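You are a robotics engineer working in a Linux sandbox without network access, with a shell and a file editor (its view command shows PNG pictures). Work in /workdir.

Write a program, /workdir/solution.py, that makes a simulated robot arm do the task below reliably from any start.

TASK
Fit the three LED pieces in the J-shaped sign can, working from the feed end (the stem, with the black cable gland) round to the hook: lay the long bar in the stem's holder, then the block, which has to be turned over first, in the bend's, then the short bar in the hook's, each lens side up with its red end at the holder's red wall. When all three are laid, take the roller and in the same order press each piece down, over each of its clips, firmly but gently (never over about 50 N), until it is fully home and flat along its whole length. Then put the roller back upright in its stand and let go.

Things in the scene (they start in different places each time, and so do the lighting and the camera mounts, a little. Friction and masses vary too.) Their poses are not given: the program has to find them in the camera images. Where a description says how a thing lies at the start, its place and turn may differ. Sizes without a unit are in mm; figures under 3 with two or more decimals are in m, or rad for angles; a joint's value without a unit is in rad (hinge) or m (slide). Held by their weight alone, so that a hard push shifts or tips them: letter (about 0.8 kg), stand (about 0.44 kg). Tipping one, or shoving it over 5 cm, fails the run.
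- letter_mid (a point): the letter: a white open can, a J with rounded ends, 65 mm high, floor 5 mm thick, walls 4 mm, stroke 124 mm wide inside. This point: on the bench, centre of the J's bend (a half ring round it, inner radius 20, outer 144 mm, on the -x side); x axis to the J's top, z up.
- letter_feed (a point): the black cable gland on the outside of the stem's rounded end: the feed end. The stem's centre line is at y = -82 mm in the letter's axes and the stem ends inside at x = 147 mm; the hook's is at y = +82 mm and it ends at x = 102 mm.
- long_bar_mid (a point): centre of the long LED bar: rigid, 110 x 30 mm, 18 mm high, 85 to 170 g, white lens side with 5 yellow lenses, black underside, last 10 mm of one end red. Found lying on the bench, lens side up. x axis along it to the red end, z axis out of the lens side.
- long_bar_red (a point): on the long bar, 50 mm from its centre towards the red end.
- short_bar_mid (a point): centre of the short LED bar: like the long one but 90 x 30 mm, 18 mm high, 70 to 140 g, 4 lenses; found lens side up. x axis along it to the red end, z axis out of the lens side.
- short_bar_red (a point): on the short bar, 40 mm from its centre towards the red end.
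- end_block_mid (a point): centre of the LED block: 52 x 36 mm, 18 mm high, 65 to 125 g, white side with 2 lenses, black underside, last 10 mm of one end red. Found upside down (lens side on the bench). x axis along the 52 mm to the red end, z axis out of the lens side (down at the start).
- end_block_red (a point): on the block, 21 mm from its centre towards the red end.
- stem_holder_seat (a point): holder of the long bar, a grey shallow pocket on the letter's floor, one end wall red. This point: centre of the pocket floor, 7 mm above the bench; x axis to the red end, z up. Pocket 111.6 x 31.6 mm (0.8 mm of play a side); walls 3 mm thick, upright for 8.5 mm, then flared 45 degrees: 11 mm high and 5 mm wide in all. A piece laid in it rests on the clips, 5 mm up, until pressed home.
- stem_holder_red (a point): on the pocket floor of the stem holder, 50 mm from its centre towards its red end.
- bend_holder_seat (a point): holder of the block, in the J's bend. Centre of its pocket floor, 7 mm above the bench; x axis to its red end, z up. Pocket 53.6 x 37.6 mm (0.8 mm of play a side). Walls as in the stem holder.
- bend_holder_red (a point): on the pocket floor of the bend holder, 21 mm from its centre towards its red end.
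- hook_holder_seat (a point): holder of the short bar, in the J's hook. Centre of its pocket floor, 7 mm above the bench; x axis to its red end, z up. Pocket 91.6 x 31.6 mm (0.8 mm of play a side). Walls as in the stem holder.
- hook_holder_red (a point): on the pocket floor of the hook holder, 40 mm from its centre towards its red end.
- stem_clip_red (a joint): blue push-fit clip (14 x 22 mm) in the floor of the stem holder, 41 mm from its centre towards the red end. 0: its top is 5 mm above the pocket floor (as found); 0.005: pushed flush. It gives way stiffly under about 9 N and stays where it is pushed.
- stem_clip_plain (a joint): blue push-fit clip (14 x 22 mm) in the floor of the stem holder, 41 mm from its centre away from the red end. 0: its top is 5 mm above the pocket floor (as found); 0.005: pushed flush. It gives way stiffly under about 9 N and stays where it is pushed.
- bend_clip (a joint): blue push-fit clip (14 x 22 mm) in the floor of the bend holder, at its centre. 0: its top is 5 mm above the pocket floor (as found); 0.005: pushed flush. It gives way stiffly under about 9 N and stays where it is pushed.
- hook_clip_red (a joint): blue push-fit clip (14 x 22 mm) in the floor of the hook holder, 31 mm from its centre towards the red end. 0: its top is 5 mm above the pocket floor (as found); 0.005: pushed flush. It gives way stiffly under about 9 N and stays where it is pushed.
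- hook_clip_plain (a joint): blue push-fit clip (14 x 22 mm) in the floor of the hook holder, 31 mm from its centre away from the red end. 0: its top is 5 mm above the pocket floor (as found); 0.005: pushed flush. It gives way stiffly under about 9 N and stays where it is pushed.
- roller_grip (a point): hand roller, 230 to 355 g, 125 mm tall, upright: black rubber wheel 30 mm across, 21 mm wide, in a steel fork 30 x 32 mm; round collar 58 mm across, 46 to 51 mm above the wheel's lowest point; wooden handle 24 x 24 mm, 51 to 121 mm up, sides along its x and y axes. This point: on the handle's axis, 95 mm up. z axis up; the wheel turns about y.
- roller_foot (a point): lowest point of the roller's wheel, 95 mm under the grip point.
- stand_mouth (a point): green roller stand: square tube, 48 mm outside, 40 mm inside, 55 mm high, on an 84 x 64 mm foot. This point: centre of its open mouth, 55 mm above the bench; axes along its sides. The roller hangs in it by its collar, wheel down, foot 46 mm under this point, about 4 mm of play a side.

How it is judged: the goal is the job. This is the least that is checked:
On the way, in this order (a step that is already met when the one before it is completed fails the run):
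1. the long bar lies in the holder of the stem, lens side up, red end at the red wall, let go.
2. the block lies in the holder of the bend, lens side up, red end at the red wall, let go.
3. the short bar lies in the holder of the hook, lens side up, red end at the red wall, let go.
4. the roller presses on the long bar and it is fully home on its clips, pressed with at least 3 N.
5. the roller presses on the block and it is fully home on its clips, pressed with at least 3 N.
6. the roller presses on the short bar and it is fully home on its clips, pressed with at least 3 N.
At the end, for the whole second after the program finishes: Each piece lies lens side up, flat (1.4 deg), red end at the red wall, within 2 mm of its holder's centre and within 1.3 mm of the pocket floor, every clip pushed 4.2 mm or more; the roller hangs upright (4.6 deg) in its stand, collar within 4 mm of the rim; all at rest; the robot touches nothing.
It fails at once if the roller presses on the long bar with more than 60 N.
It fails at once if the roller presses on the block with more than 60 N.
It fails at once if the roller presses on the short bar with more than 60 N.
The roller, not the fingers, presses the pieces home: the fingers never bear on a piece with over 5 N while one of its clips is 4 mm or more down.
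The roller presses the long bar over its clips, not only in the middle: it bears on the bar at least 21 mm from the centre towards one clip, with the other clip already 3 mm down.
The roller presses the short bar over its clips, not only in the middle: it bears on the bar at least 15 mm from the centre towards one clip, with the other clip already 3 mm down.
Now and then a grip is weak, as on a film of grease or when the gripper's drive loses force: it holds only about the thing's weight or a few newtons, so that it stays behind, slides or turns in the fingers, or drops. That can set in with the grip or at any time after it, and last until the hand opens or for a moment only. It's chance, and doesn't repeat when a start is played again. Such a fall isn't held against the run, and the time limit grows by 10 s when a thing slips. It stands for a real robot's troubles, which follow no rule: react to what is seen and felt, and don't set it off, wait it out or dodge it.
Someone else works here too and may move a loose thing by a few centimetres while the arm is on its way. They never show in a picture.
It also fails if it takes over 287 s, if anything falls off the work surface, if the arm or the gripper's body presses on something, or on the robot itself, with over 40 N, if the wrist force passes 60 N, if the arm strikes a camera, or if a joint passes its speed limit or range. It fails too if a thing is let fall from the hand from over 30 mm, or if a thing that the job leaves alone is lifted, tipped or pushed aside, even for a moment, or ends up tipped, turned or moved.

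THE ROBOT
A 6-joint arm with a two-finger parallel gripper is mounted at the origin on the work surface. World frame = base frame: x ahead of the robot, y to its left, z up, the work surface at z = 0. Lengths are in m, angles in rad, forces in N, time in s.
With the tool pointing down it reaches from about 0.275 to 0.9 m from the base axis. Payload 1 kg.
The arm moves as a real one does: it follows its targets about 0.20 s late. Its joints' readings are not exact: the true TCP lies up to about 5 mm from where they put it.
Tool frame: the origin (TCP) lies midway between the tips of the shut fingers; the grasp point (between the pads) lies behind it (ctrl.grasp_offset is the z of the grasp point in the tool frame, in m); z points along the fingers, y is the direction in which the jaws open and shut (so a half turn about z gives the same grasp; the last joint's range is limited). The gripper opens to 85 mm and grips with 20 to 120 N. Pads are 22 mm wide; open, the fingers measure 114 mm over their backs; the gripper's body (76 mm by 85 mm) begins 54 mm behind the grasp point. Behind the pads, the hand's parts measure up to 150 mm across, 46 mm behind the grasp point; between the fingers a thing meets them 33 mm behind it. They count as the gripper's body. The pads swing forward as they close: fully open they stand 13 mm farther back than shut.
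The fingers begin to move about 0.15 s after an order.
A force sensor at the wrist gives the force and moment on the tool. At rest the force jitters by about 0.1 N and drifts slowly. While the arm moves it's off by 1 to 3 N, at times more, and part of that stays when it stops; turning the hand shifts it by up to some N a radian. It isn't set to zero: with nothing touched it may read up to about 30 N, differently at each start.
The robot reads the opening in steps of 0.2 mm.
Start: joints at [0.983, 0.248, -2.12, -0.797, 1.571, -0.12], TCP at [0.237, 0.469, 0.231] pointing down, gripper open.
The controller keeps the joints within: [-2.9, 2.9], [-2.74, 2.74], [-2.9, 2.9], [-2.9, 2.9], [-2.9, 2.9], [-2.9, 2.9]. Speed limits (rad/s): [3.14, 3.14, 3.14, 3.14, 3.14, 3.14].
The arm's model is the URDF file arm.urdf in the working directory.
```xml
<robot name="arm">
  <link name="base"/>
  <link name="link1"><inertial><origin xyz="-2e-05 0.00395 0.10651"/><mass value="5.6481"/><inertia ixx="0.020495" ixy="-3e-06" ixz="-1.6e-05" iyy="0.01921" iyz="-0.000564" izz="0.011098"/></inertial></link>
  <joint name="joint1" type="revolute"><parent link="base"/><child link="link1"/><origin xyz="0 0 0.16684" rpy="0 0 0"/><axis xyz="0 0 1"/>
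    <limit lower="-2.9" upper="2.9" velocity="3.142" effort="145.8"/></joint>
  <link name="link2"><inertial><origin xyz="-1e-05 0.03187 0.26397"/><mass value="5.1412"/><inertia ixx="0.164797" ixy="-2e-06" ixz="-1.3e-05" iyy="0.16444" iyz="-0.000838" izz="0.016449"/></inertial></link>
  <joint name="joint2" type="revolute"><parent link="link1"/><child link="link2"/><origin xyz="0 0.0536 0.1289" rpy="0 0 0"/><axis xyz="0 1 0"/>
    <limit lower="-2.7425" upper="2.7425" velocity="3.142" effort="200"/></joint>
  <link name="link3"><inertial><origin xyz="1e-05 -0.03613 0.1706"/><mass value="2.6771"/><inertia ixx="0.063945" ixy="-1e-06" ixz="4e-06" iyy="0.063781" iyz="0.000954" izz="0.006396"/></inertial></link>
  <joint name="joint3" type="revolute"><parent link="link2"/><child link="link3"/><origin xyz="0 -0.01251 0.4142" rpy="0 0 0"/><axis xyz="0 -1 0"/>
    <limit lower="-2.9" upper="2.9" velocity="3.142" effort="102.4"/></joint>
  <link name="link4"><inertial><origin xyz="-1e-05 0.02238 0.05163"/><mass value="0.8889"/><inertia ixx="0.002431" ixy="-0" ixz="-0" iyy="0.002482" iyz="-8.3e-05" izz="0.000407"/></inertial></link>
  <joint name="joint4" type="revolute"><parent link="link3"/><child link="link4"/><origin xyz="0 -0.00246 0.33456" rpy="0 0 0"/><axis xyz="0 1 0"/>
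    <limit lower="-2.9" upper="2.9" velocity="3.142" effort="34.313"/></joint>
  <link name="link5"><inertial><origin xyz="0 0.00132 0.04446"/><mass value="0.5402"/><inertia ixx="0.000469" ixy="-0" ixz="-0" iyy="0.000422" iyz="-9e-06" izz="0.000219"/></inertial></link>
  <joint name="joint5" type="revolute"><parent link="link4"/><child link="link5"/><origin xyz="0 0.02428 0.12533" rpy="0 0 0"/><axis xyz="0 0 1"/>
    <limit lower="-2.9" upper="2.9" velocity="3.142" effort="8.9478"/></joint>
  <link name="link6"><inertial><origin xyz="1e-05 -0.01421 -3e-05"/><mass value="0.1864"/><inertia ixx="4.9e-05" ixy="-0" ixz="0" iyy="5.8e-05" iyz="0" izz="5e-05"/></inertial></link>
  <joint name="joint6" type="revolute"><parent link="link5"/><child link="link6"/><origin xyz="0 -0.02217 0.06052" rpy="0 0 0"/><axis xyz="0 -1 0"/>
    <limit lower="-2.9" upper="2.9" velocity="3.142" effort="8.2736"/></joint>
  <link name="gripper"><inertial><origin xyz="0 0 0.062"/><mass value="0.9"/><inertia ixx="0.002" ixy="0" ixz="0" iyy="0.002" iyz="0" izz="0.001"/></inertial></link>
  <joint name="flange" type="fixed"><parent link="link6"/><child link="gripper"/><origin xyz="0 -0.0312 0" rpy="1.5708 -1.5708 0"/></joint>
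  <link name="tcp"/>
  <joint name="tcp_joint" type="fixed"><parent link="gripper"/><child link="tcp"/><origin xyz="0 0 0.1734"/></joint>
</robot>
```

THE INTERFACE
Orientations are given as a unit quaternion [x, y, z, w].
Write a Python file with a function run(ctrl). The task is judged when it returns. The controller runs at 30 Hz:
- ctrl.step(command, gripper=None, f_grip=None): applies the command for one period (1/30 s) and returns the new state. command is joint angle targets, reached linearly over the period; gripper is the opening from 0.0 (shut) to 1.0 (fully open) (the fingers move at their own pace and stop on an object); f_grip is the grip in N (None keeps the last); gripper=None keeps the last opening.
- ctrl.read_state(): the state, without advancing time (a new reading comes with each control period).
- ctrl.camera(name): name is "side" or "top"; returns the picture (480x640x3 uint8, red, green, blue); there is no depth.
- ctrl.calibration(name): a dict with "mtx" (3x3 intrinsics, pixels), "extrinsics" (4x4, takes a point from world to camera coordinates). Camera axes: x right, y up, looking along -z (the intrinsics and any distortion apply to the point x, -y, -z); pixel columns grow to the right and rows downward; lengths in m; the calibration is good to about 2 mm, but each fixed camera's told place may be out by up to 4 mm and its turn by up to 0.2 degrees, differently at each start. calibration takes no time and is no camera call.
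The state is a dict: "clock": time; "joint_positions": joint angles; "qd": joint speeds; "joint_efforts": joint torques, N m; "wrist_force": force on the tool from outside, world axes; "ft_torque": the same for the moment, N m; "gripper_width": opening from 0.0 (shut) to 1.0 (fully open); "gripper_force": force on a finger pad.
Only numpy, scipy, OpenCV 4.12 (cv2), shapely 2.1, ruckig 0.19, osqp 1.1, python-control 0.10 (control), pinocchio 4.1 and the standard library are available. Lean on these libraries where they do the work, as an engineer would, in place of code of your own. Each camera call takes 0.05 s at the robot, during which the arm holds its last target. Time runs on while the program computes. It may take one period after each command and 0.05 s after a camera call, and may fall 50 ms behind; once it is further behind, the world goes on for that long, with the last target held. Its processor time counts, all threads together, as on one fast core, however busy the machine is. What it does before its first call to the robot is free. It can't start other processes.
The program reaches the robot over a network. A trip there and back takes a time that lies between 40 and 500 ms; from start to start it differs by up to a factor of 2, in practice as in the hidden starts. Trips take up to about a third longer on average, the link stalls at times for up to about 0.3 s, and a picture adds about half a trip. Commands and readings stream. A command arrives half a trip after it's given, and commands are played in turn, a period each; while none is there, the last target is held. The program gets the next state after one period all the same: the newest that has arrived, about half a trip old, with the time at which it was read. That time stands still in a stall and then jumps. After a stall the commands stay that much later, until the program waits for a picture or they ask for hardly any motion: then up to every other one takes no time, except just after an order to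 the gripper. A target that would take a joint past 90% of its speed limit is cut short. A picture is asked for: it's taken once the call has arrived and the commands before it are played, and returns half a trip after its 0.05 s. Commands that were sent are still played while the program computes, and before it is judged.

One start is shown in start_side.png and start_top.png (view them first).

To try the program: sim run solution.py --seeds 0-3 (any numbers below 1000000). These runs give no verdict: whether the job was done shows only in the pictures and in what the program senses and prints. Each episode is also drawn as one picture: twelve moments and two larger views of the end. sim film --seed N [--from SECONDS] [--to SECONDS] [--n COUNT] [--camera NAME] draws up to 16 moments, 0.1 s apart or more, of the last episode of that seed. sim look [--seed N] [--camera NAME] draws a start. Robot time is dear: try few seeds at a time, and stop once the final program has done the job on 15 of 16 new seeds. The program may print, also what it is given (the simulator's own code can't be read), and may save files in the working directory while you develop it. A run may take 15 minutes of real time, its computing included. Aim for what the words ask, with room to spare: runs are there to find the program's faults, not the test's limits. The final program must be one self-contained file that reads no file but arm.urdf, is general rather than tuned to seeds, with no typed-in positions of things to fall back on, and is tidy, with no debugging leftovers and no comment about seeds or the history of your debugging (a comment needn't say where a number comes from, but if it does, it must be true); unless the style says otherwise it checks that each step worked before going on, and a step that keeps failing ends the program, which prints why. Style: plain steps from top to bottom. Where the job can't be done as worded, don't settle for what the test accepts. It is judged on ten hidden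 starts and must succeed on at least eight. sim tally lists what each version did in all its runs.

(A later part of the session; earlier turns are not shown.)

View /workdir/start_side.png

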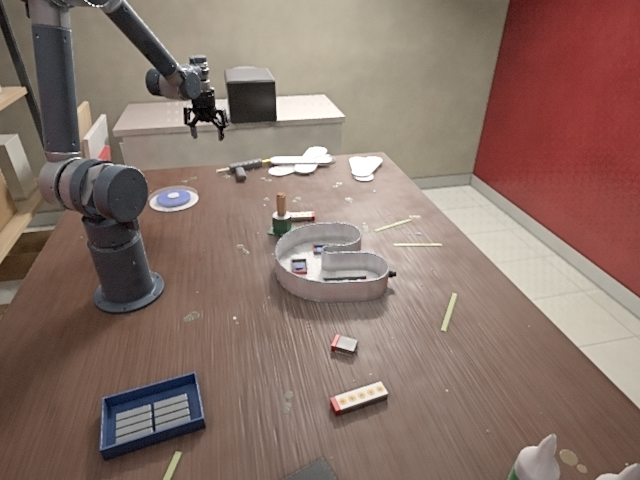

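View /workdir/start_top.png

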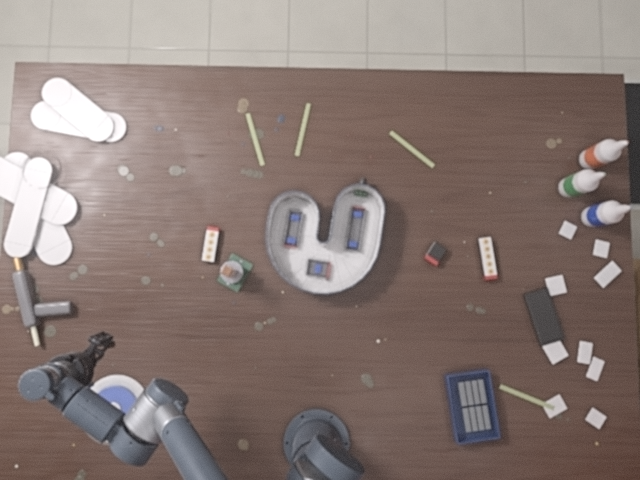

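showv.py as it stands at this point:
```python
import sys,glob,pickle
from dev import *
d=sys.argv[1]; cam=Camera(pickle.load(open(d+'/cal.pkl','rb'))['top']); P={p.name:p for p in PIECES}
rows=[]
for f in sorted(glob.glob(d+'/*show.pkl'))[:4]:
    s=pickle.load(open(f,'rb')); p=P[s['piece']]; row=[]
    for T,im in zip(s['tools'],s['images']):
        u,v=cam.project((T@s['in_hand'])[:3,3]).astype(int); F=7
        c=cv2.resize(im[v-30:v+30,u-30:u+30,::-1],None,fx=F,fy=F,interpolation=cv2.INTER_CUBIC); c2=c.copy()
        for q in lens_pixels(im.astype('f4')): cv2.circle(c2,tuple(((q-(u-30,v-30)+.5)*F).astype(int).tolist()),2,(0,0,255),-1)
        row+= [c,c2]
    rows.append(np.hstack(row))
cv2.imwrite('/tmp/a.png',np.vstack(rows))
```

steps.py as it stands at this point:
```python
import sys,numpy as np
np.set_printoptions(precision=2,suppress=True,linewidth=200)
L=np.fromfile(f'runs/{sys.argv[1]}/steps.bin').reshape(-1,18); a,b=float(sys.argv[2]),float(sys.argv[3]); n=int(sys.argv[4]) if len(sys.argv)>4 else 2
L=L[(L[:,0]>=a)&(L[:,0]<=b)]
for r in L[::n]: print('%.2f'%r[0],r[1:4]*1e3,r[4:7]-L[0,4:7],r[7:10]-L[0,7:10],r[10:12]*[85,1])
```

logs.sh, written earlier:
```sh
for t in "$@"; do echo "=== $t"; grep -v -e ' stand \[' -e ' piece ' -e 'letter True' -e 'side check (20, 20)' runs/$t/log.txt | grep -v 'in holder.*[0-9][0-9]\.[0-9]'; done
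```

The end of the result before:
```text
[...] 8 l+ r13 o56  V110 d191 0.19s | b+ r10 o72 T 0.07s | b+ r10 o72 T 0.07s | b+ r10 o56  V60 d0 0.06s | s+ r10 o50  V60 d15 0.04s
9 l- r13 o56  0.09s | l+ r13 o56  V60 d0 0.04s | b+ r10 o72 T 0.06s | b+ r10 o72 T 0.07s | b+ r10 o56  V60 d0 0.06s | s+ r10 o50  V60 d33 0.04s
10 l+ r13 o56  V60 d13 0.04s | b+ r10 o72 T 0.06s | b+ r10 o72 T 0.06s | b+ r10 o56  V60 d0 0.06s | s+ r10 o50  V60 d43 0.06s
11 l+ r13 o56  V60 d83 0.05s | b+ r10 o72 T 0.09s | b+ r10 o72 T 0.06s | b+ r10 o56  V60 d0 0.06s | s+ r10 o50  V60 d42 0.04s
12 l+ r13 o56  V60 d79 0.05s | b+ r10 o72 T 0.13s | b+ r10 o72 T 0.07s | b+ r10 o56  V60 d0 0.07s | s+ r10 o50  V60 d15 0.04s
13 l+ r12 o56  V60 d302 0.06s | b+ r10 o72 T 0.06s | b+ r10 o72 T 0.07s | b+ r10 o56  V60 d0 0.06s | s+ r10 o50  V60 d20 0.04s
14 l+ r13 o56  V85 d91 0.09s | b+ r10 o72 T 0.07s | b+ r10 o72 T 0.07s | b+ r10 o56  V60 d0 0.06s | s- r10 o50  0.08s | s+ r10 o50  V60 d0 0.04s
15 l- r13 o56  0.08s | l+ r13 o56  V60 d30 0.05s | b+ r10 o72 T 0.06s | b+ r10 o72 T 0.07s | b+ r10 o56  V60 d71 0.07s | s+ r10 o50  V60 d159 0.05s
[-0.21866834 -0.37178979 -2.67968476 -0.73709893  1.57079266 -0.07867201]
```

```bash
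cd /workdir; rm -rf runs/*; sim run dev.py --seeds 4-5; sh logs.sh $(ls runs)
```

```text
seed 4: ran (214.97 s, 3.93 s of it while the program computed)
  peaks (forces smoothed over 0.04 s; joint_speed as a share of its limit): {'wrist_N': 23.73, 'joint_speed': 0.58}
  printed:
    tag 13695
    24.7 The long bar lies in its holder.
    99.5 The block lies in its holder.
    125.3 The short bar lies in its holder.
    134.4 Pressing: the grip went weak.
    171.2 The long bar is pressed home.
    178.3 The block is pressed home.
    194.7 The short bar is pressed home.
    213.2 Done: the pieces are home and the roller is back in its stand.
seed 5: ran (222.85 s, 6.28 s of it while the program computed)
  peaks (forces smoothed over 0.04 s; joint_speed as a share of its limit): {'wrist_N': 22.87, 'joint_speed': 0.63}
  printed:
    tag 57117
    24.0 The long bar lies in its holder.
    27.2 Laying the block: it is no longer where it was seen.
    48.9 Laying the block: it is no longer where it was seen.
    95.4 The block lies in its holder.
    117.4 Laying the short bar: it could not be brought into its holder, so it was put down.
    139.9 Laying the short bar: it could not be brought into its holder, so it was put down.
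    151.6 Laying the short bar: it slipped out of the fingers.
    174.0 Laying the short bar: it could not be brought into its holder, so it was put down.
    198.7 Laying the short bar: it could not be brought into its holder, so it was put down.
    221.5 Laying the short bar: it could not be brought into its holder, so it was put down.
    221.5 Stopped: the short bar could not be laid in its holder.
seed 4 drawn, picture: /workdir/pics/film_25_4.png
seed 5 drawn, picture: /workdir/pics/film_25_5.png
2 run
=== 13695
   0.0 grip long bar True room 13.0 open 56 [-0.  0. -1.] [-0.55  0.94 -1.78 -1.15  1.57  1.57]
   8.3   contact z -4.41 [-2.39  1.53  4.33  0.31  0.48  0.01] lead 2.6
   8.3   dz -0.12 at [ 0.592 -0.292]
   9.4   grip width 28.5 force 43.9
  14.6   show [3, 3] [0. 0. 0. 0. 0. 0. 0.] [3. 6. 0.]
  14.6   fit [ 2.1 -5.3 -2.9  0.6 -0.4  1.2  0.5] res [-0.08 -0.02 -0.04  0.16  0.18 -0.17 -0.14  0.04 -0.05  0.05  0.21 -0.07]
  14.6   error [ 2.1 -5.3 -0.1 -2.9  0.6] sd [1.8 2.  3.3 2.9]
  20.8   contact z 23.71 [-0.02  1.58  3.02  0.28  0.06 -0.04] lead 1.1
  21.4   feel 1.23 at [-0.6 -0.1] caught [-0.79  1.24]
  24.7 in holder long bar [[-1.6, -1.1, -1.3, -1.0, -1.2], [0.1, 0.5, 0.5, 0.5, 0.7]]
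  24.7 ## The long bar lies in its holder.
  24.7 grip block False room 10.0 open 72 [ 0. -0. -1.] [ 0.57  0.86 -2.35 -1.64  1.57  0.  ]
  32.1   contact z -8.94 [-1.51 -1.96  3.95 -0.19  0.36  0.06] lead 2.6
  32.1   dz -0.61 at [0.365 0.317]
  33.1   grip width 50.5 force 45.7
  39.2   contact z 5.10 [-0.6  -0.32  2.82 -0.07  0.15 -0.01] lead 2.0
  39.2   put down, expected 5.0
  42.5 grip block True room 10.0 open 72 [-0.29 -0.65 -0.71] [ 0.71  0.82 -1.79 -0.3   1.27 -0.32]
  49.5   grip width 50.8 force 41.8
  56.0   contact z 14.97 [-0.74 -0.14  2.98 -0.41 -0.07 -0.12] lead 2.0
  56.0   put down, expected 13.5
  59.5 grip block True room 8.7 open 72 [-0.42  0.57 -0.71] [ 0.22  0.83 -2.32 -1.2   2.28  1.03]
  67.4   grip width 49.4 force 40.8
  72.5   contact z 16.82 [-0.86 -0.54  3.18 -0.39 -0.18 -0.12] lead 2.0
  72.5   put down, expected 10.5
  75.6 grip block True room 10.0 open 56 [ 0. -0. -1.] [ 0.56  0.86 -2.39 -1.68  1.57 -0.06]
  83.0   contact z -4.30 [-0.93 -0.97  3.29 -0.1   0.23  0.02] lead 2.6
  83.0   dz -0.63 at [0.354 0.306]
  84.1   grip width 34.5 force 44.0
  89.4   show [2, 1] [0. 0. 0. 0. 0. 0. 0.] [ 3.  -4.5  0. ]
  89.4   fit [-1.3  2.3 -1.2  0.2  2.2  0.6 -0.5] res [-0.15 -0.37 -0.13 -0.28  0.09  0.83]
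  89.4   error [ 0.7 -3.1 -0.6 -4.1  0.8] sd [0.8 1.3 2.  2.9]
  96.4   contact z 19.54 [ 1.9  -0.88  3.08 -0.18 -0.33 -0.04] lead 1.1
  96.4   feel 0.12 at [ 0.2 -0.2] caught [0.07 1.54]
  99.5 in holder block [[-0.3, 0.5], [-1.5, -1.2]]
  99.5 ## The block lies in its holder.
  99.5 grip short bar True room 10.0 open 50 [-0.  0. -1.] [-0.83  0.85 -2.31 -1.6   1.57  0.77]
 106.9   contact z -3.02 [-1.48  1.67  3.82  0.34  0.3   0.06] lead 2.6
 106.9   dz -0.54 at [ 0.376 -0.316]
 108.0   grip width 28.5 force 43.8
 112.9   show [2, 2] [0. 0. 0. 0. 0. 0. 0.] [-1.5  1.5  0. ]
 112.9   fit [-0.4 -0.5 -0.6  0.2 -1.7  1.1  0.5] res [ 0.41 -0.35 -0.1   0.14  0.14  0.09 -0.24  0.18]
 112.9   error [ 0.3 -3.6 -0.5 -4.7  1. ] sd [0.9 1.6 1.7 2.9]
 119.2   contact z 24.70 [-2.03  0.23  3.31  0.01  0.39 -0.06] lead 1.1
 121.9   feel 0.65 at [-3.8 -0.2] caught [-2.32  9.05]
 125.3 in holder short bar [[0.8, 1.4, 1.4, 1.5], [0.2, 0.1, 0.1, 0.3]]
 125.3 ## The short bar lies in its holder.
 133.4   grip width 23.1 force 69.4
 134.4 ## Pressing: the grip went weak.
 134.5 !! weak grip 24.9
 134.6 !! weak over 117.4
 147.8   contact z 90.41 [-1.87 -2.24 25.11 -0.65  0.29  0.  ] lead 6.6
 147.8   press 7.11 [ 6.9 -1.4]
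 159.3   press 0.92 [ 5.9 -1.1]
 165.4   contact z 110.71 [-1.590e+00 -1.770e+00  2.208e+01 -4.800e-01  3.100e-01  1.000e-02] lead 6.6
 165.4   press 0.3 [ 6.3 -1.3]
 170.7   contact z 110.82 [-1.040e+00 -1.020e+00  1.809e+01 -2.800e-01  2.000e-01  1.000e-02] lead 6.6
 170.7   press 0.41 [ 5.4 -1.2]
 171.2 ## The long bar is pressed home.
 177.8   contact z 110.58 [-2.120e+00 -3.890e+00  2.383e+01 -1.070e+00  4.100e-01  1.000e-02] lead 6.6
 177.8   press 0.17 [ 7.  -1.2]
 178.3 ## The block is pressed home.
 183.1   contact z 111.97 [-3.17 -3.3  19.09 -0.88  0.79 -0.  ] lead 6.1
 183.1   press 1.56 [ 4.6 -0.2]
 188.8   contact z 110.84 [-1.57e+00 -3.30e+00  2.04e+01 -9.20e-01  3.60e-01  1.00e-02] lead 6.6
 188.8   press 0.42 [ 5.5 -0.8]
 194.2   contact z 110.76 [-2.180e+00 -4.170e+00  2.072e+01 -1.180e+00  4.300e-01 -2.000e-02] lead 6.6
 194.2   press 0.35 [ 6.  -0.9]
 194.7 ## The short bar is pressed home.
 209.8   contact z 95.62 [-0.33 -0.35  3.18 -0.02  0.15  0.01] lead 2.2
 209.8   feel 8.32 at [0.3 0.6] caught [ 1.76 -1.04]
 213.2 in holder long bar [[-1.5, -1.3, -1.2, -1.5, -1.2], [0.5, 1.0, 0.9, 0.8, 1.2]]
 213.2 in holder block [[-0.2, 0.7], [-0.9, -0.9]]
 213.2 in holder short bar [[1.1, 1.4, 1.4, 1.4], [0.8, 0.7, 0.7, 0.7]]
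 213.2 ## Done: the pieces are home and the roller is back in its stand.
=== 57117
   0.0 grip long bar True room 13.0 open 56 [-0. -0. -1.] [ 0.42  0.88 -2.   -1.32  1.57  1.32]
   7.4   contact z -4.58 [-4.57 -2.27  7.83 -0.48  0.98  0.  ] lead 2.6
   7.4   dz -0.29 at [0.514 0.298]
   8.5   grip width 28.5 force 44.1
  13.0   show [2, 3] [0. 0. 0. 0. 0. 0. 0.] [3.  1.5 0. ]
  13.0   fit [ 1.2 -1.4 -1.2  0.2 -0.8  1.1 -7.1] res [-0.06  0.06  0.08 -0.16 -0.06 -0.06  0.02  0.16  0.06 -0.05]
  13.0   error [ 1.2 -1.4 -0.3 -1.2  0.2] sd [4.1 1.8 3.5 2.9]
  20.7   contact z 20.03 [-1.49 -1.38  3.53 -0.21  0.39 -0.07] lead 1.1
  20.7   feel 0.03 at [0.1 0.3] caught [-0.48 -1.43]
  24.0 in holder long bar [[0.5, 0.8, 0.6, 0.6, 1.1], [1.2, 1.1, 1.5, 1.6, 1.7]]
  24.0 ## The long bar lies in its holder.
  24.0 grip block True room 10.0 open 72 [-0.39  0.59 -0.71] [-0.8   0.88 -1.6  -0.13  1.71  0.14]
  27.2 side check (6, 10) 0.42
  27.2 ## Laying the block: it is no longer where it was seen.
  29.4 grip block True room 10.0 open 72 [-0.39  0.59 -0.71] [-0.8   0.88 -1.6  -0.13  1.7   0.13]
  32.3 side check (6, 10) 0.42
  36.6   grip width 50.8 force 42.1
  42.9   contact z 12.82 [-0.55  0.71  2.85 -0.22  0.32 -0.11] lead 2.0
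  42.9   put down, expected 13.5
  46.2 grip block True room 10.0 open 72 [ 0.29  0.64 -0.71] [-1.06  0.79 -2.04 -0.73  2.18  0.77]
  48.9 side check (3, 6) 0.61
  48.9 ## Laying the block: it is no longer where it was seen.
  50.9 grip block True room 10.0 open 72 [ 0.29  0.64 -0.71] [-1.06  0.79 -2.04 -0.73  2.18  0.77]
  53.5 side check (3, 6) 0.59
  59.3   grip width 50.6 force 45.3
  59.7 !! weak grip 19.4
  59.8 !! weak over 47.9
  65.5   contact z 9.08 [-0.17  0.46  2.58 -0.21  0.15 -0.05] lead 2.0
  65.5   put down, expected 10.5
  68.9 grip block True room 10.0 open 56 [ 0.  0. -1.] [-0.79  0.85 -2.29 -1.57  1.57  2.77]
  76.5   contact z -4.51 [-0.93  1.02  2.56  0.19  0.19  0.02] lead 2.6
  76.5   dz -0.52 at [ 0.394 -0.307]
  77.6   grip width 34.5 force 44.1
  84.4   show [2, 2] [0. 0. 0. 0. 0. 0. 0.] [-1.5  1.5  0. ]
  84.4   fit [ 1.  -1.6  0.5  0.1  2.4  0.7  3.9] res [-0.17 -0.32  0.35  0.2   0.   -0.05  0.13  0.05]
  84.4   error [ 2.2 -3.  -0.5 -0.7  0.4] sd [1.2 1.5 3.4 2.9]
  90.6   contact z 22.64 [-0.66  1.45  3.14  0.21  0.18 -0.04] lead 1.1
  92.2   feel 1.27 at [ 0.9 -0.3] caught [ 0.74 -0.63]
  95.4 in holder block [[-0.0, 1.0], [-0.5, -0.6]]
  95.4 ## The block lies in its holder.
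  95.4 grip short bar True room 10.0 open 50 [-0.  0. -1.] [-0.68  0.98 -1.66 -1.06  1.57  0.96]
 104.5   contact z -2.66 [-3.77  2.86  5.7   0.53  0.68  0.03] lead 2.6
 104.5   dz -0.07 at [ 0.576 -0.383]
 105.5   grip width 28.5 force 43.7
 110.6   show [1, 1] [0. 0. 0. 0. 0. 0. 0.] [1.5 0.  0. ]
 116.7   contact z 7.38 [-0.58  0.84  3.3   0.14  0.19 -0.01] lead 2.0
 116.7   put down, expected 8.0
 117.4 ## Laying the short bar: it could not be brought into its holder, so it was put down.
 120.1 grip short bar True room 10.0 open 50 [-0.  0. -1.] [-0.7   0.93 -1.8  -1.16  1.57  0.93]
 127.3   contact z -3.17 [-1.99  1.71  3.29  0.33  0.35  0.04] lead 2.6
 127.3   dz -0.13 at [ 0.538 -0.367]
 128.4   grip width 28.5 force 43.3
 133.3   show [1, 1] [0. 0. 0. 0. 0. 0. 0.] [1.5 0.  0. ]
 139.3   contact z 8.05 [-1.15  0.92  2.54  0.19  0.22 -0.  ] lead 2.0
 139.3   put down, expected 8.0
 139.9 ## Laying the short bar: it could not be brought into its holder, so it was put down.
 142.7 grip short bar True room 10.0 open 50 [-0.  0. -1.] [-0.7   0.93 -1.8  -1.16  1.57  0.93]
 150.1   contact z -3.10 [-1.71  1.44  2.65  0.27  0.28  0.03] lead 2.6
 150.1   dz -0.12 at [ 0.538 -0.367]
 151.1   grip width 28.5 force 43.5
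 151.2 !! weak grip 12.4
 151.6 ## Laying the short bar: it slipped out of the fingers.
 151.7 !! weak over 0.0
 154.0 grip short bar True room 10.0 open 50 [-0.  0. -1.] [-0.7   0.93 -1.8  -1.16  1.57  0.92]
 161.3   contact z -3.11 [-1.85  1.32  2.64  0.25  0.28  0.01] lead 2.6
 161.3   dz -0.13 at [ 0.538 -0.366]
 162.3   grip width 28.5 force 43.5
 167.2   show [1, 1] [0. 0. 0. 0. 0. 0. 0.] [1.5 0.  0. ]
 173.4   contact z 7.73 [-0.75  0.41  2.61  0.11  0.16 -0.01] lead 2.0
 173.4   put down, expected 8.0
 174.0 ## Laying the short bar: it could not be brought into its holder, so it was put down.
 176.8 grip short bar True room 10.0 open 50 [-0.  0. -1.] [-0.7   0.94 -1.8  -1.16  1.57  0.92]
 184.8   contact z -3.12 [-3.12  2.36  5.04  0.46  0.54  0.04] lead 2.6
 184.8   dz -0.14 at [ 0.538 -0.367]
 185.8   grip width 28.5 force 43.7
 190.6   show [1, 1] [0. 0. 0. 0. 0. 0. 0.] [1.5 0.  0. ]
 198.0   contact z 7.57 [-0.93  0.56  2.84  0.1   0.2   0.  ] lead 2.0
 198.0   put down, expected 8.0
 198.7 ## Laying the short bar: it could not be brought into its holder, so it was put down.
 201.6 grip short bar True room 10.0 open 50 [-0.  0. -1.] [-0.7   0.93 -1.8  -1.16  1.57  0.91]
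 208.8   contact z -3.09 [-2.01  1.45  2.66  0.26  0.29  0.02] lead 2.6
 208.8   dz -0.12 at [ 0.538 -0.367]
 209.8   grip width 28.5 force 43.5
 214.7   show [1, 1] [0. 0. 0. 0. 0. 0. 0.] [1.5 0.  0. ]
 220.8   contact z 7.72 [-1.18  1.    2.67  0.18  0.21 -0.01] lead 2.0
 220.8   put down, expected 8.0
 221.5 ## Laying the short bar: it could not be brought into its holder, so it was put down.
 221.5 ## Stopped: the short bar could not be laid in its holder.
```

```bash
cd /workdir; python showv.py runs/57117; python steps.py 13695 134.0 135 1 | cut -c1-100; python steps.py 13695 143.5 159.6 9 | cut -c1-100;python steps.py 57117 151 151.8 2
```

View /tmp/a.png

View /workdir/pics/film_25_4.png

```text
134.03 [523.21 341.06 121.6 ] [0. 0. 0.] [0. 0. 0.] [23.11 69.1 ]
134.06 [523.42 341.22 127.96] [-0.05 -0.06  0.5 ] [ 0.02 -0.01  0.  ] [23.11 69.11]
134.09 [523.67 341.44 134.24] [-0.09 -0.05  0.45] [ 0.02 -0.01 -0.  ] [23.11 69.12]
134.12 [523.91 341.64 140.2 ] [-0.63  0.17  0.31] [ 0.05  0.01 -0.01] [23.11 69.13]
134.16 [524.18 341.69 145.6 ] [-0.58 -0.21  0.65] [ 0.01 -0.01  0.03] [23.11 69.13]
134.19 [524.37 341.74 150.27] [0.08 0.13 1.29] [ 0.01 -0.   -0.  ] [23.11 69.13]
134.22 [524.41 341.79 154.09] [0.16 0.03 1.38] [ 0.03 -0.01  0.01] [23.11 69.14]
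134.26 [524.38 341.86 157.09] [0.1  0.04 1.16] [0.03 0.01 0.01] [23.11 69.13]
134.29 [524.46 341.9  159.43] [-0.06  0.18  1.06] [0.04 0.01 0.  ] [23.11 69.13]
134.32 [524.63 341.9  161.23] [-0.04 -0.04  1.08] [ 0.02 -0.    0.01] [23.11 69.13]
134.36 [524.78 341.93 162.56] [ 0.16 -0.13  0.97] [ 0.02 -0.01  0.  ] [23.11 69.15]
134.39 [524.86 342.02 163.51] [-0.25  0.04  0.82] [ 0.04  0.   -0.  ] [23.11 69.15]
134.43 [524.85 342.06 164.17] [-0.03  0.09  0.86] [ 0.03 -0.01  0.  ] [23.58 30.72]
134.46 [524.78 342.   164.67] [0.14 0.05 0.67] [ 0.04 -0.    0.  ] [23.58 24.9 ]
134.49 [524.74 341.94 165.23] [ 0.1  -0.26  0.44] [ 0.03  0.02 -0.  ] [23.58 23.37]
134.52 [524.84 342.   165.87] [0.2  0.32 0.29] [0.06 0.03 0.  ] [23.58 22.99]
134.56 [524.94 341.18 166.96] [0.3  1.87 0.58] [ 0.19 -0.02 -0.  ] [ 22.47 117.43]
134.59 [524.7  339.02 167.34] [-0.31  0.63  1.16] [0.06 0.03 0.  ] [ 22.47 117.42]
134.62 [524.39 336.62 167.26] [ 0.45 -0.75  0.85] [-0.06 -0.02 -0.01] [ 22.47 117.43]
134.65 [524.05 335.26 167.01] [ 0.11 -0.71  0.78] [-0.02 -0.01  0.01] [ 22.47 117.44]
134.68 [523.62 333.92 166.71] [-0.35 -1.01  0.6 ] [-0.04  0.02  0.01] [ 22.47 117.44]
134.72 [523.44 332.93 166.73] [-0.56 -0.14  0.15] [0.02 0.04 0.  ] [ 22.47 117.45]
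134.76 [523.69 332.32 167.02] [-0.2  -0.21  0.77] [0.02 0.02 0.  ] [ 22.47 117.45]
134.79 [523.98 331.91 167.34] [ 0.09 -0.24  0.62] [ 0.02 -0.02  0.01] [ 22.47 117.45]
134.82 [524.18 331.62 167.57] [ 0.02 -0.16  0.96] [ 0.   -0.01 -0.  ] [ 22.47 117.45]
134.86 [524.22 331.43 167.65] [0.06 0.04 0.86] [ 0.04 -0.    0.01] [ 22.47 117.45]
134.89 [524.21 331.23 167.64] [ 0.05 -0.08  0.71] [ 0.02 -0.    0.  ] [ 22.47 117.45]
134.93 [524.17 331.06 167.58] [-0.08 -0.15  0.56] [ 0.04  0.01 -0.  ] [ 22.47 117.45]
134.96 [524.17 330.91 167.53] [-0.16  0.05  0.56] [0.02 0.01 0.  ] [ 22.47 117.45]
134.99 [524.18 330.83 167.53] [-0.06  0.06  0.52] [ 0.02  0.02 -0.  ] [ 22.47 117.45]
143.50 [460.4   51.43 109.71] [0. 0. 0.] [0. 0. 0.] [ 22.47 117.46]
143.80 [460.4   51.43 107.64] [-0.16  0.19 -0.08] [-0.   -0.    0.01] [ 22.47 117.46]
144.10 [460.4   51.43 105.58] [-0.09  0.22 -0.06] [-0.01 -0.    0.01] [ 22.47 117.46]
144.40 [460.4   51.43 103.51] [ 0.08  0.07 -0.18] [-0.02  0.    0.01] [ 22.47 117.46]
144.70 [460.4   51.43 101.44] [-0.   -0.05 -0.11] [-0.01  0.01  0.01] [ 22.47 117.46]
145.00 [460.4   51.43  99.37] [-0.01  0.03 -0.12] [ 0.   -0.01  0.  ] [ 22.47 117.46]
145.30 [460.4   51.43  97.31] [-0.06 -0.08 -0.11] [-0.01  0.01  0.01] [ 22.47 117.46]
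145.60 [460.4   51.42  95.24] [-0.08 -0.16 -0.05] [-0.01  0.01  0.02] [ 22.47 117.46]
145.90 [460.4   51.43  93.17] [ 0.05 -0.26 -0.17] [-0.01  0.    0.02] [ 22.47 117.46]
146.20 [460.4   51.42  91.11] [0.01 0.   0.15] [-0.03 -0.01  0.01] [ 22.47 117.46]
146.29 [460.42  51.42  90.5 ] [-0.22 -0.13  0.87] [-0.    0.07  0.02] [ 22.47 117.48]
146.80 [462.49  50.99  90.21] [-0.66 -0.73  9.65] [-0.22  0.17  0.01] [ 22.47 118.35]
147.10 [463.34  50.81  90.14] [-0.96 -1.22 12.68] [-0.3   0.23  0.02] [ 22.47 118.78]
147.40 [465.24  50.42  90.01] [-1.43 -1.86 18.85] [-0.49  0.3   0.03] [ 22.47 119.63]
147.70 [467.07  50.03  89.88] [-1.87 -2.35 24.58] [-0.65  0.32  0.02] [ 22.47 120.37]
148.00 [467.37  49.96  89.87] [-1.72 -2.43 25.15] [-0.68  0.29  0.04] [ 22.47 120.46]
148.30 [457.52  51.27  93.42] [-1.5   0.26 -2.58] [-0.04  0.17  0.02] [ 22.47 117.66]
148.60 [458.66  51.3  116.69] [-0.27  0.01  0.5 ] [-0.   -0.    0.01] [ 22.47 117.66]
148.90 [473.12  48.92 121.86] [-0.74  0.56  0.5 ] [0.06 0.07 0.02] [ 22.47 117.66]
149.20 [540.4   29.85 121.56] [0.01 0.09 0.25] [-0.01 -0.03  0.01] [ 22.47 117.66]
149.50 [591.59  10.67 120.94] [ 0.62 -0.79 -0.32] [-0.05 -0.07  0.01] [ 22.47 117.66]
149.80 [597.72   8.59 120.87] [-0.1   0.02 -0.19] [-0.    0.01  0.01] [ 22.47 117.66]
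150.09 [598.31   8.34 120.87] [-0.13  0.03 -0.1 ] [-0.01 -0.01  0.01] [ 22.47 117.66]
150.40 [597.77   8.33 118.81] [ 0.05 -0.22 -0.1 ] [-0.   -0.01  0.02] [ 22.47 117.66]
150.70 [598.77   8.28 117.24] [ 0.04 -0.    0.08] [-0.02  0.01  0.01] [ 22.47 117.66]
151.00 [599.52   8.2  115.79] [-0.23 -0.15  0.89] [-0.02  0.05  0.  ] [ 22.47 117.67]
151.30 [600.17   8.05 115.57] [-0.5  -0.35  6.34] [-0.06  0.1   0.01] [ 22.47 118.05]
151.60 [600.27   8.02 115.38] [-0.48 -0.41  8.4 ] [-0.06  0.08  0.01] [ 22.47 118.31]
151.90 [600.32   8.01 115.24] [-0.42 -0.34  8.41] [-0.07  0.11  0.02] [ 22.47 118.34]
152.20 [600.37   8.   115.16] [-0.38 -0.42  8.61] [-0.06  0.1   0.03] [ 22.47 118.34]
152.50 [600.64   7.94 114.61] [-0.33 -0.39  8.86] [-0.09  0.03  0.02] [ 22.47 118.36]
152.80 [601.15   7.83 113.04] [ 0.36 -0.44  9.23] [-0.12 -0.12  0.03] [ 22.47 118.36]
153.10 [601.42   7.78 111.67] [ 0.7  -0.45  9.41] [-0.14 -0.21  0.02] [ 22.47 118.5 ]
153.40 [602.06   7.64 111.14] [ 0.09 -0.63 11.99] [-0.18 -0.03  0.02] [ 22.47 118.57]
153.70 [602.42   7.55 111.08] [-0.04 -0.81 12.52] [-0.18 -0.02  0.01] [ 22.47 118.66]
154.00 [603.41   7.33 110.92] [-0.   -0.97 15.19] [-0.27 -0.03  0.03] [ 22.47 119.02]
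154.30 [604.25   7.14 110.8 ] [-0.07 -1.16 16.95] [-0.32 -0.07  0.03] [ 22.47 119.29]
154.60 [604.37   7.11 110.79] [ 0.01 -1.22 17.18] [-0.34 -0.06  0.02] [ 22.47 119.33]
154.90 [604.38   7.1  110.79] [ 0.06 -1.24 17.32] [-0.35 -0.07  0.01] [ 22.47 119.33]
155.20 [604.38   7.11 110.79] [-0.01 -1.23 17.22] [-0.35 -0.07  0.03] [ 22.47 119.34]
155.50 [604.38   7.1  110.79] [-0.09 -1.27 17.19] [-0.33 -0.08  0.04] [ 22.47 119.34]
155.80 [604.38   7.11 110.79] [-0.1  -1.32 17.27] [-0.35 -0.07  0.02] [ 22.47 119.34]
156.10 [604.38   7.11 110.79] [-0.06 -1.26 17.3 ] [-0.34 -0.08  0.02] [ 22.47 119.34]
156.40 [604.38   7.1  110.79] [-0.12 -1.24 17.29] [-0.33 -0.07  0.03] [ 22.47 119.34]
156.70 [604.38   7.1  110.79] [-0.06 -1.19 17.28] [-0.33 -0.06  0.02] [ 22.47 119.34]
157.00 [604.38   7.11 110.79] [-0.01 -1.15 17.37] [-0.33 -0.07  0.02] [ 22.47 119.34]
157.30 [604.38   7.11 110.79] [-0.03 -1.25 17.31] [-0.33 -0.07  0.02] [ 22.47 119.34]
157.60 [604.38   7.1  110.79] [-0.07 -1.18 17.34] [-0.33 -0.07  0.03] [ 22.47 119.34]
157.90 [604.39   7.1  110.79] [-0.09 -1.19 17.3 ] [-0.34 -0.08  0.02] [ 22.47 119.34]
158.20 [604.38   7.11 110.79] [-0.04 -1.23 17.41] [-0.33 -0.07  0.02] [ 22.47 119.34]
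158.50 [604.38   7.11 110.79] [ 0.04 -1.19 17.35] [-0.33 -0.06  0.02] [ 22.47 119.34]
158.80 [604.38   7.11 110.79] [-0.08 -1.25 17.32] [-0.34 -0.07  0.02] [ 22.47 119.34]
159.10 [604.38   7.1  110.79] [ 0.02 -1.26 17.32] [-0.33 -0.07  0.02] [ 22.47 119.34]
159.40 [604.38   7.1  110.79] [-0.06 -1.21 17.3 ] [-0.34 -0.06  0.01] [ 22.47 119.34]
151.00 [ 539.8  -370.53    7.61] [0. 0. 0.] [0. 0. 0.] [28.49 43.45]
151.06 [ 539.71 -370.46    7.61] [ 0.1  -0.3   0.14] [-0.02  0.01 -0.02] [28.49 43.48]
151.12 [ 539.61 -370.35    7.58] [ 0.1  -0.31 -0.58] [ 0.02  0.01 -0.02] [28.96 32.86]
151.20 [ 539.48 -370.23    7.5 ] [-0.14 -0.01 -0.27] [ 0.04  0.02 -0.01] [29.59  7.82]
151.26 [ 539.48 -370.23    7.56] [-0.29  0.18 -0.27] [ 0.05  0.04 -0.01] [29.59  7.34]
151.32 [ 539.48 -370.24    7.66] [-0.3   0.11 -0.27] [ 0.05  0.06 -0.02] [29.59  7.19]
151.39 [ 539.46 -370.17    8.05] [-0.12 -0.01 -0.55] [ 0.03 -0.02 -0.01] [29.59  7.07]
151.47 [ 539.21 -369.94    9.8 ] [-0.13  0.41 -1.26] [ 0.04 -0.01 -0.02] [29.59  6.52]
151.53 [ 539.05 -369.82   13.18] [ 0.02  0.29 -0.69] [ 0.05 -0.   -0.03] [29.59  5.21]
151.59 [ 539.23 -370.02   19.86] [-0.6   0.07 -0.34] [ 0.06  0.03 -0.02] [26.59  0.  ]
151.67 [ 539.89 -370.58   30.06] [-0.68  0.19  1.12] [ 0.04  0.05 -0.01] [14.56  0.  ]
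151.72 [ 540.28 -370.87   38.39] [-0.03 -0.74  0.74] [ 0.04  0.03 -0.02] [5.22 0.  ]
151.80 [ 540.61 -371.15   47.97] [-0.56  0.34  0.87] [ 0.06  0.06 -0.02] [0. 0.]
```

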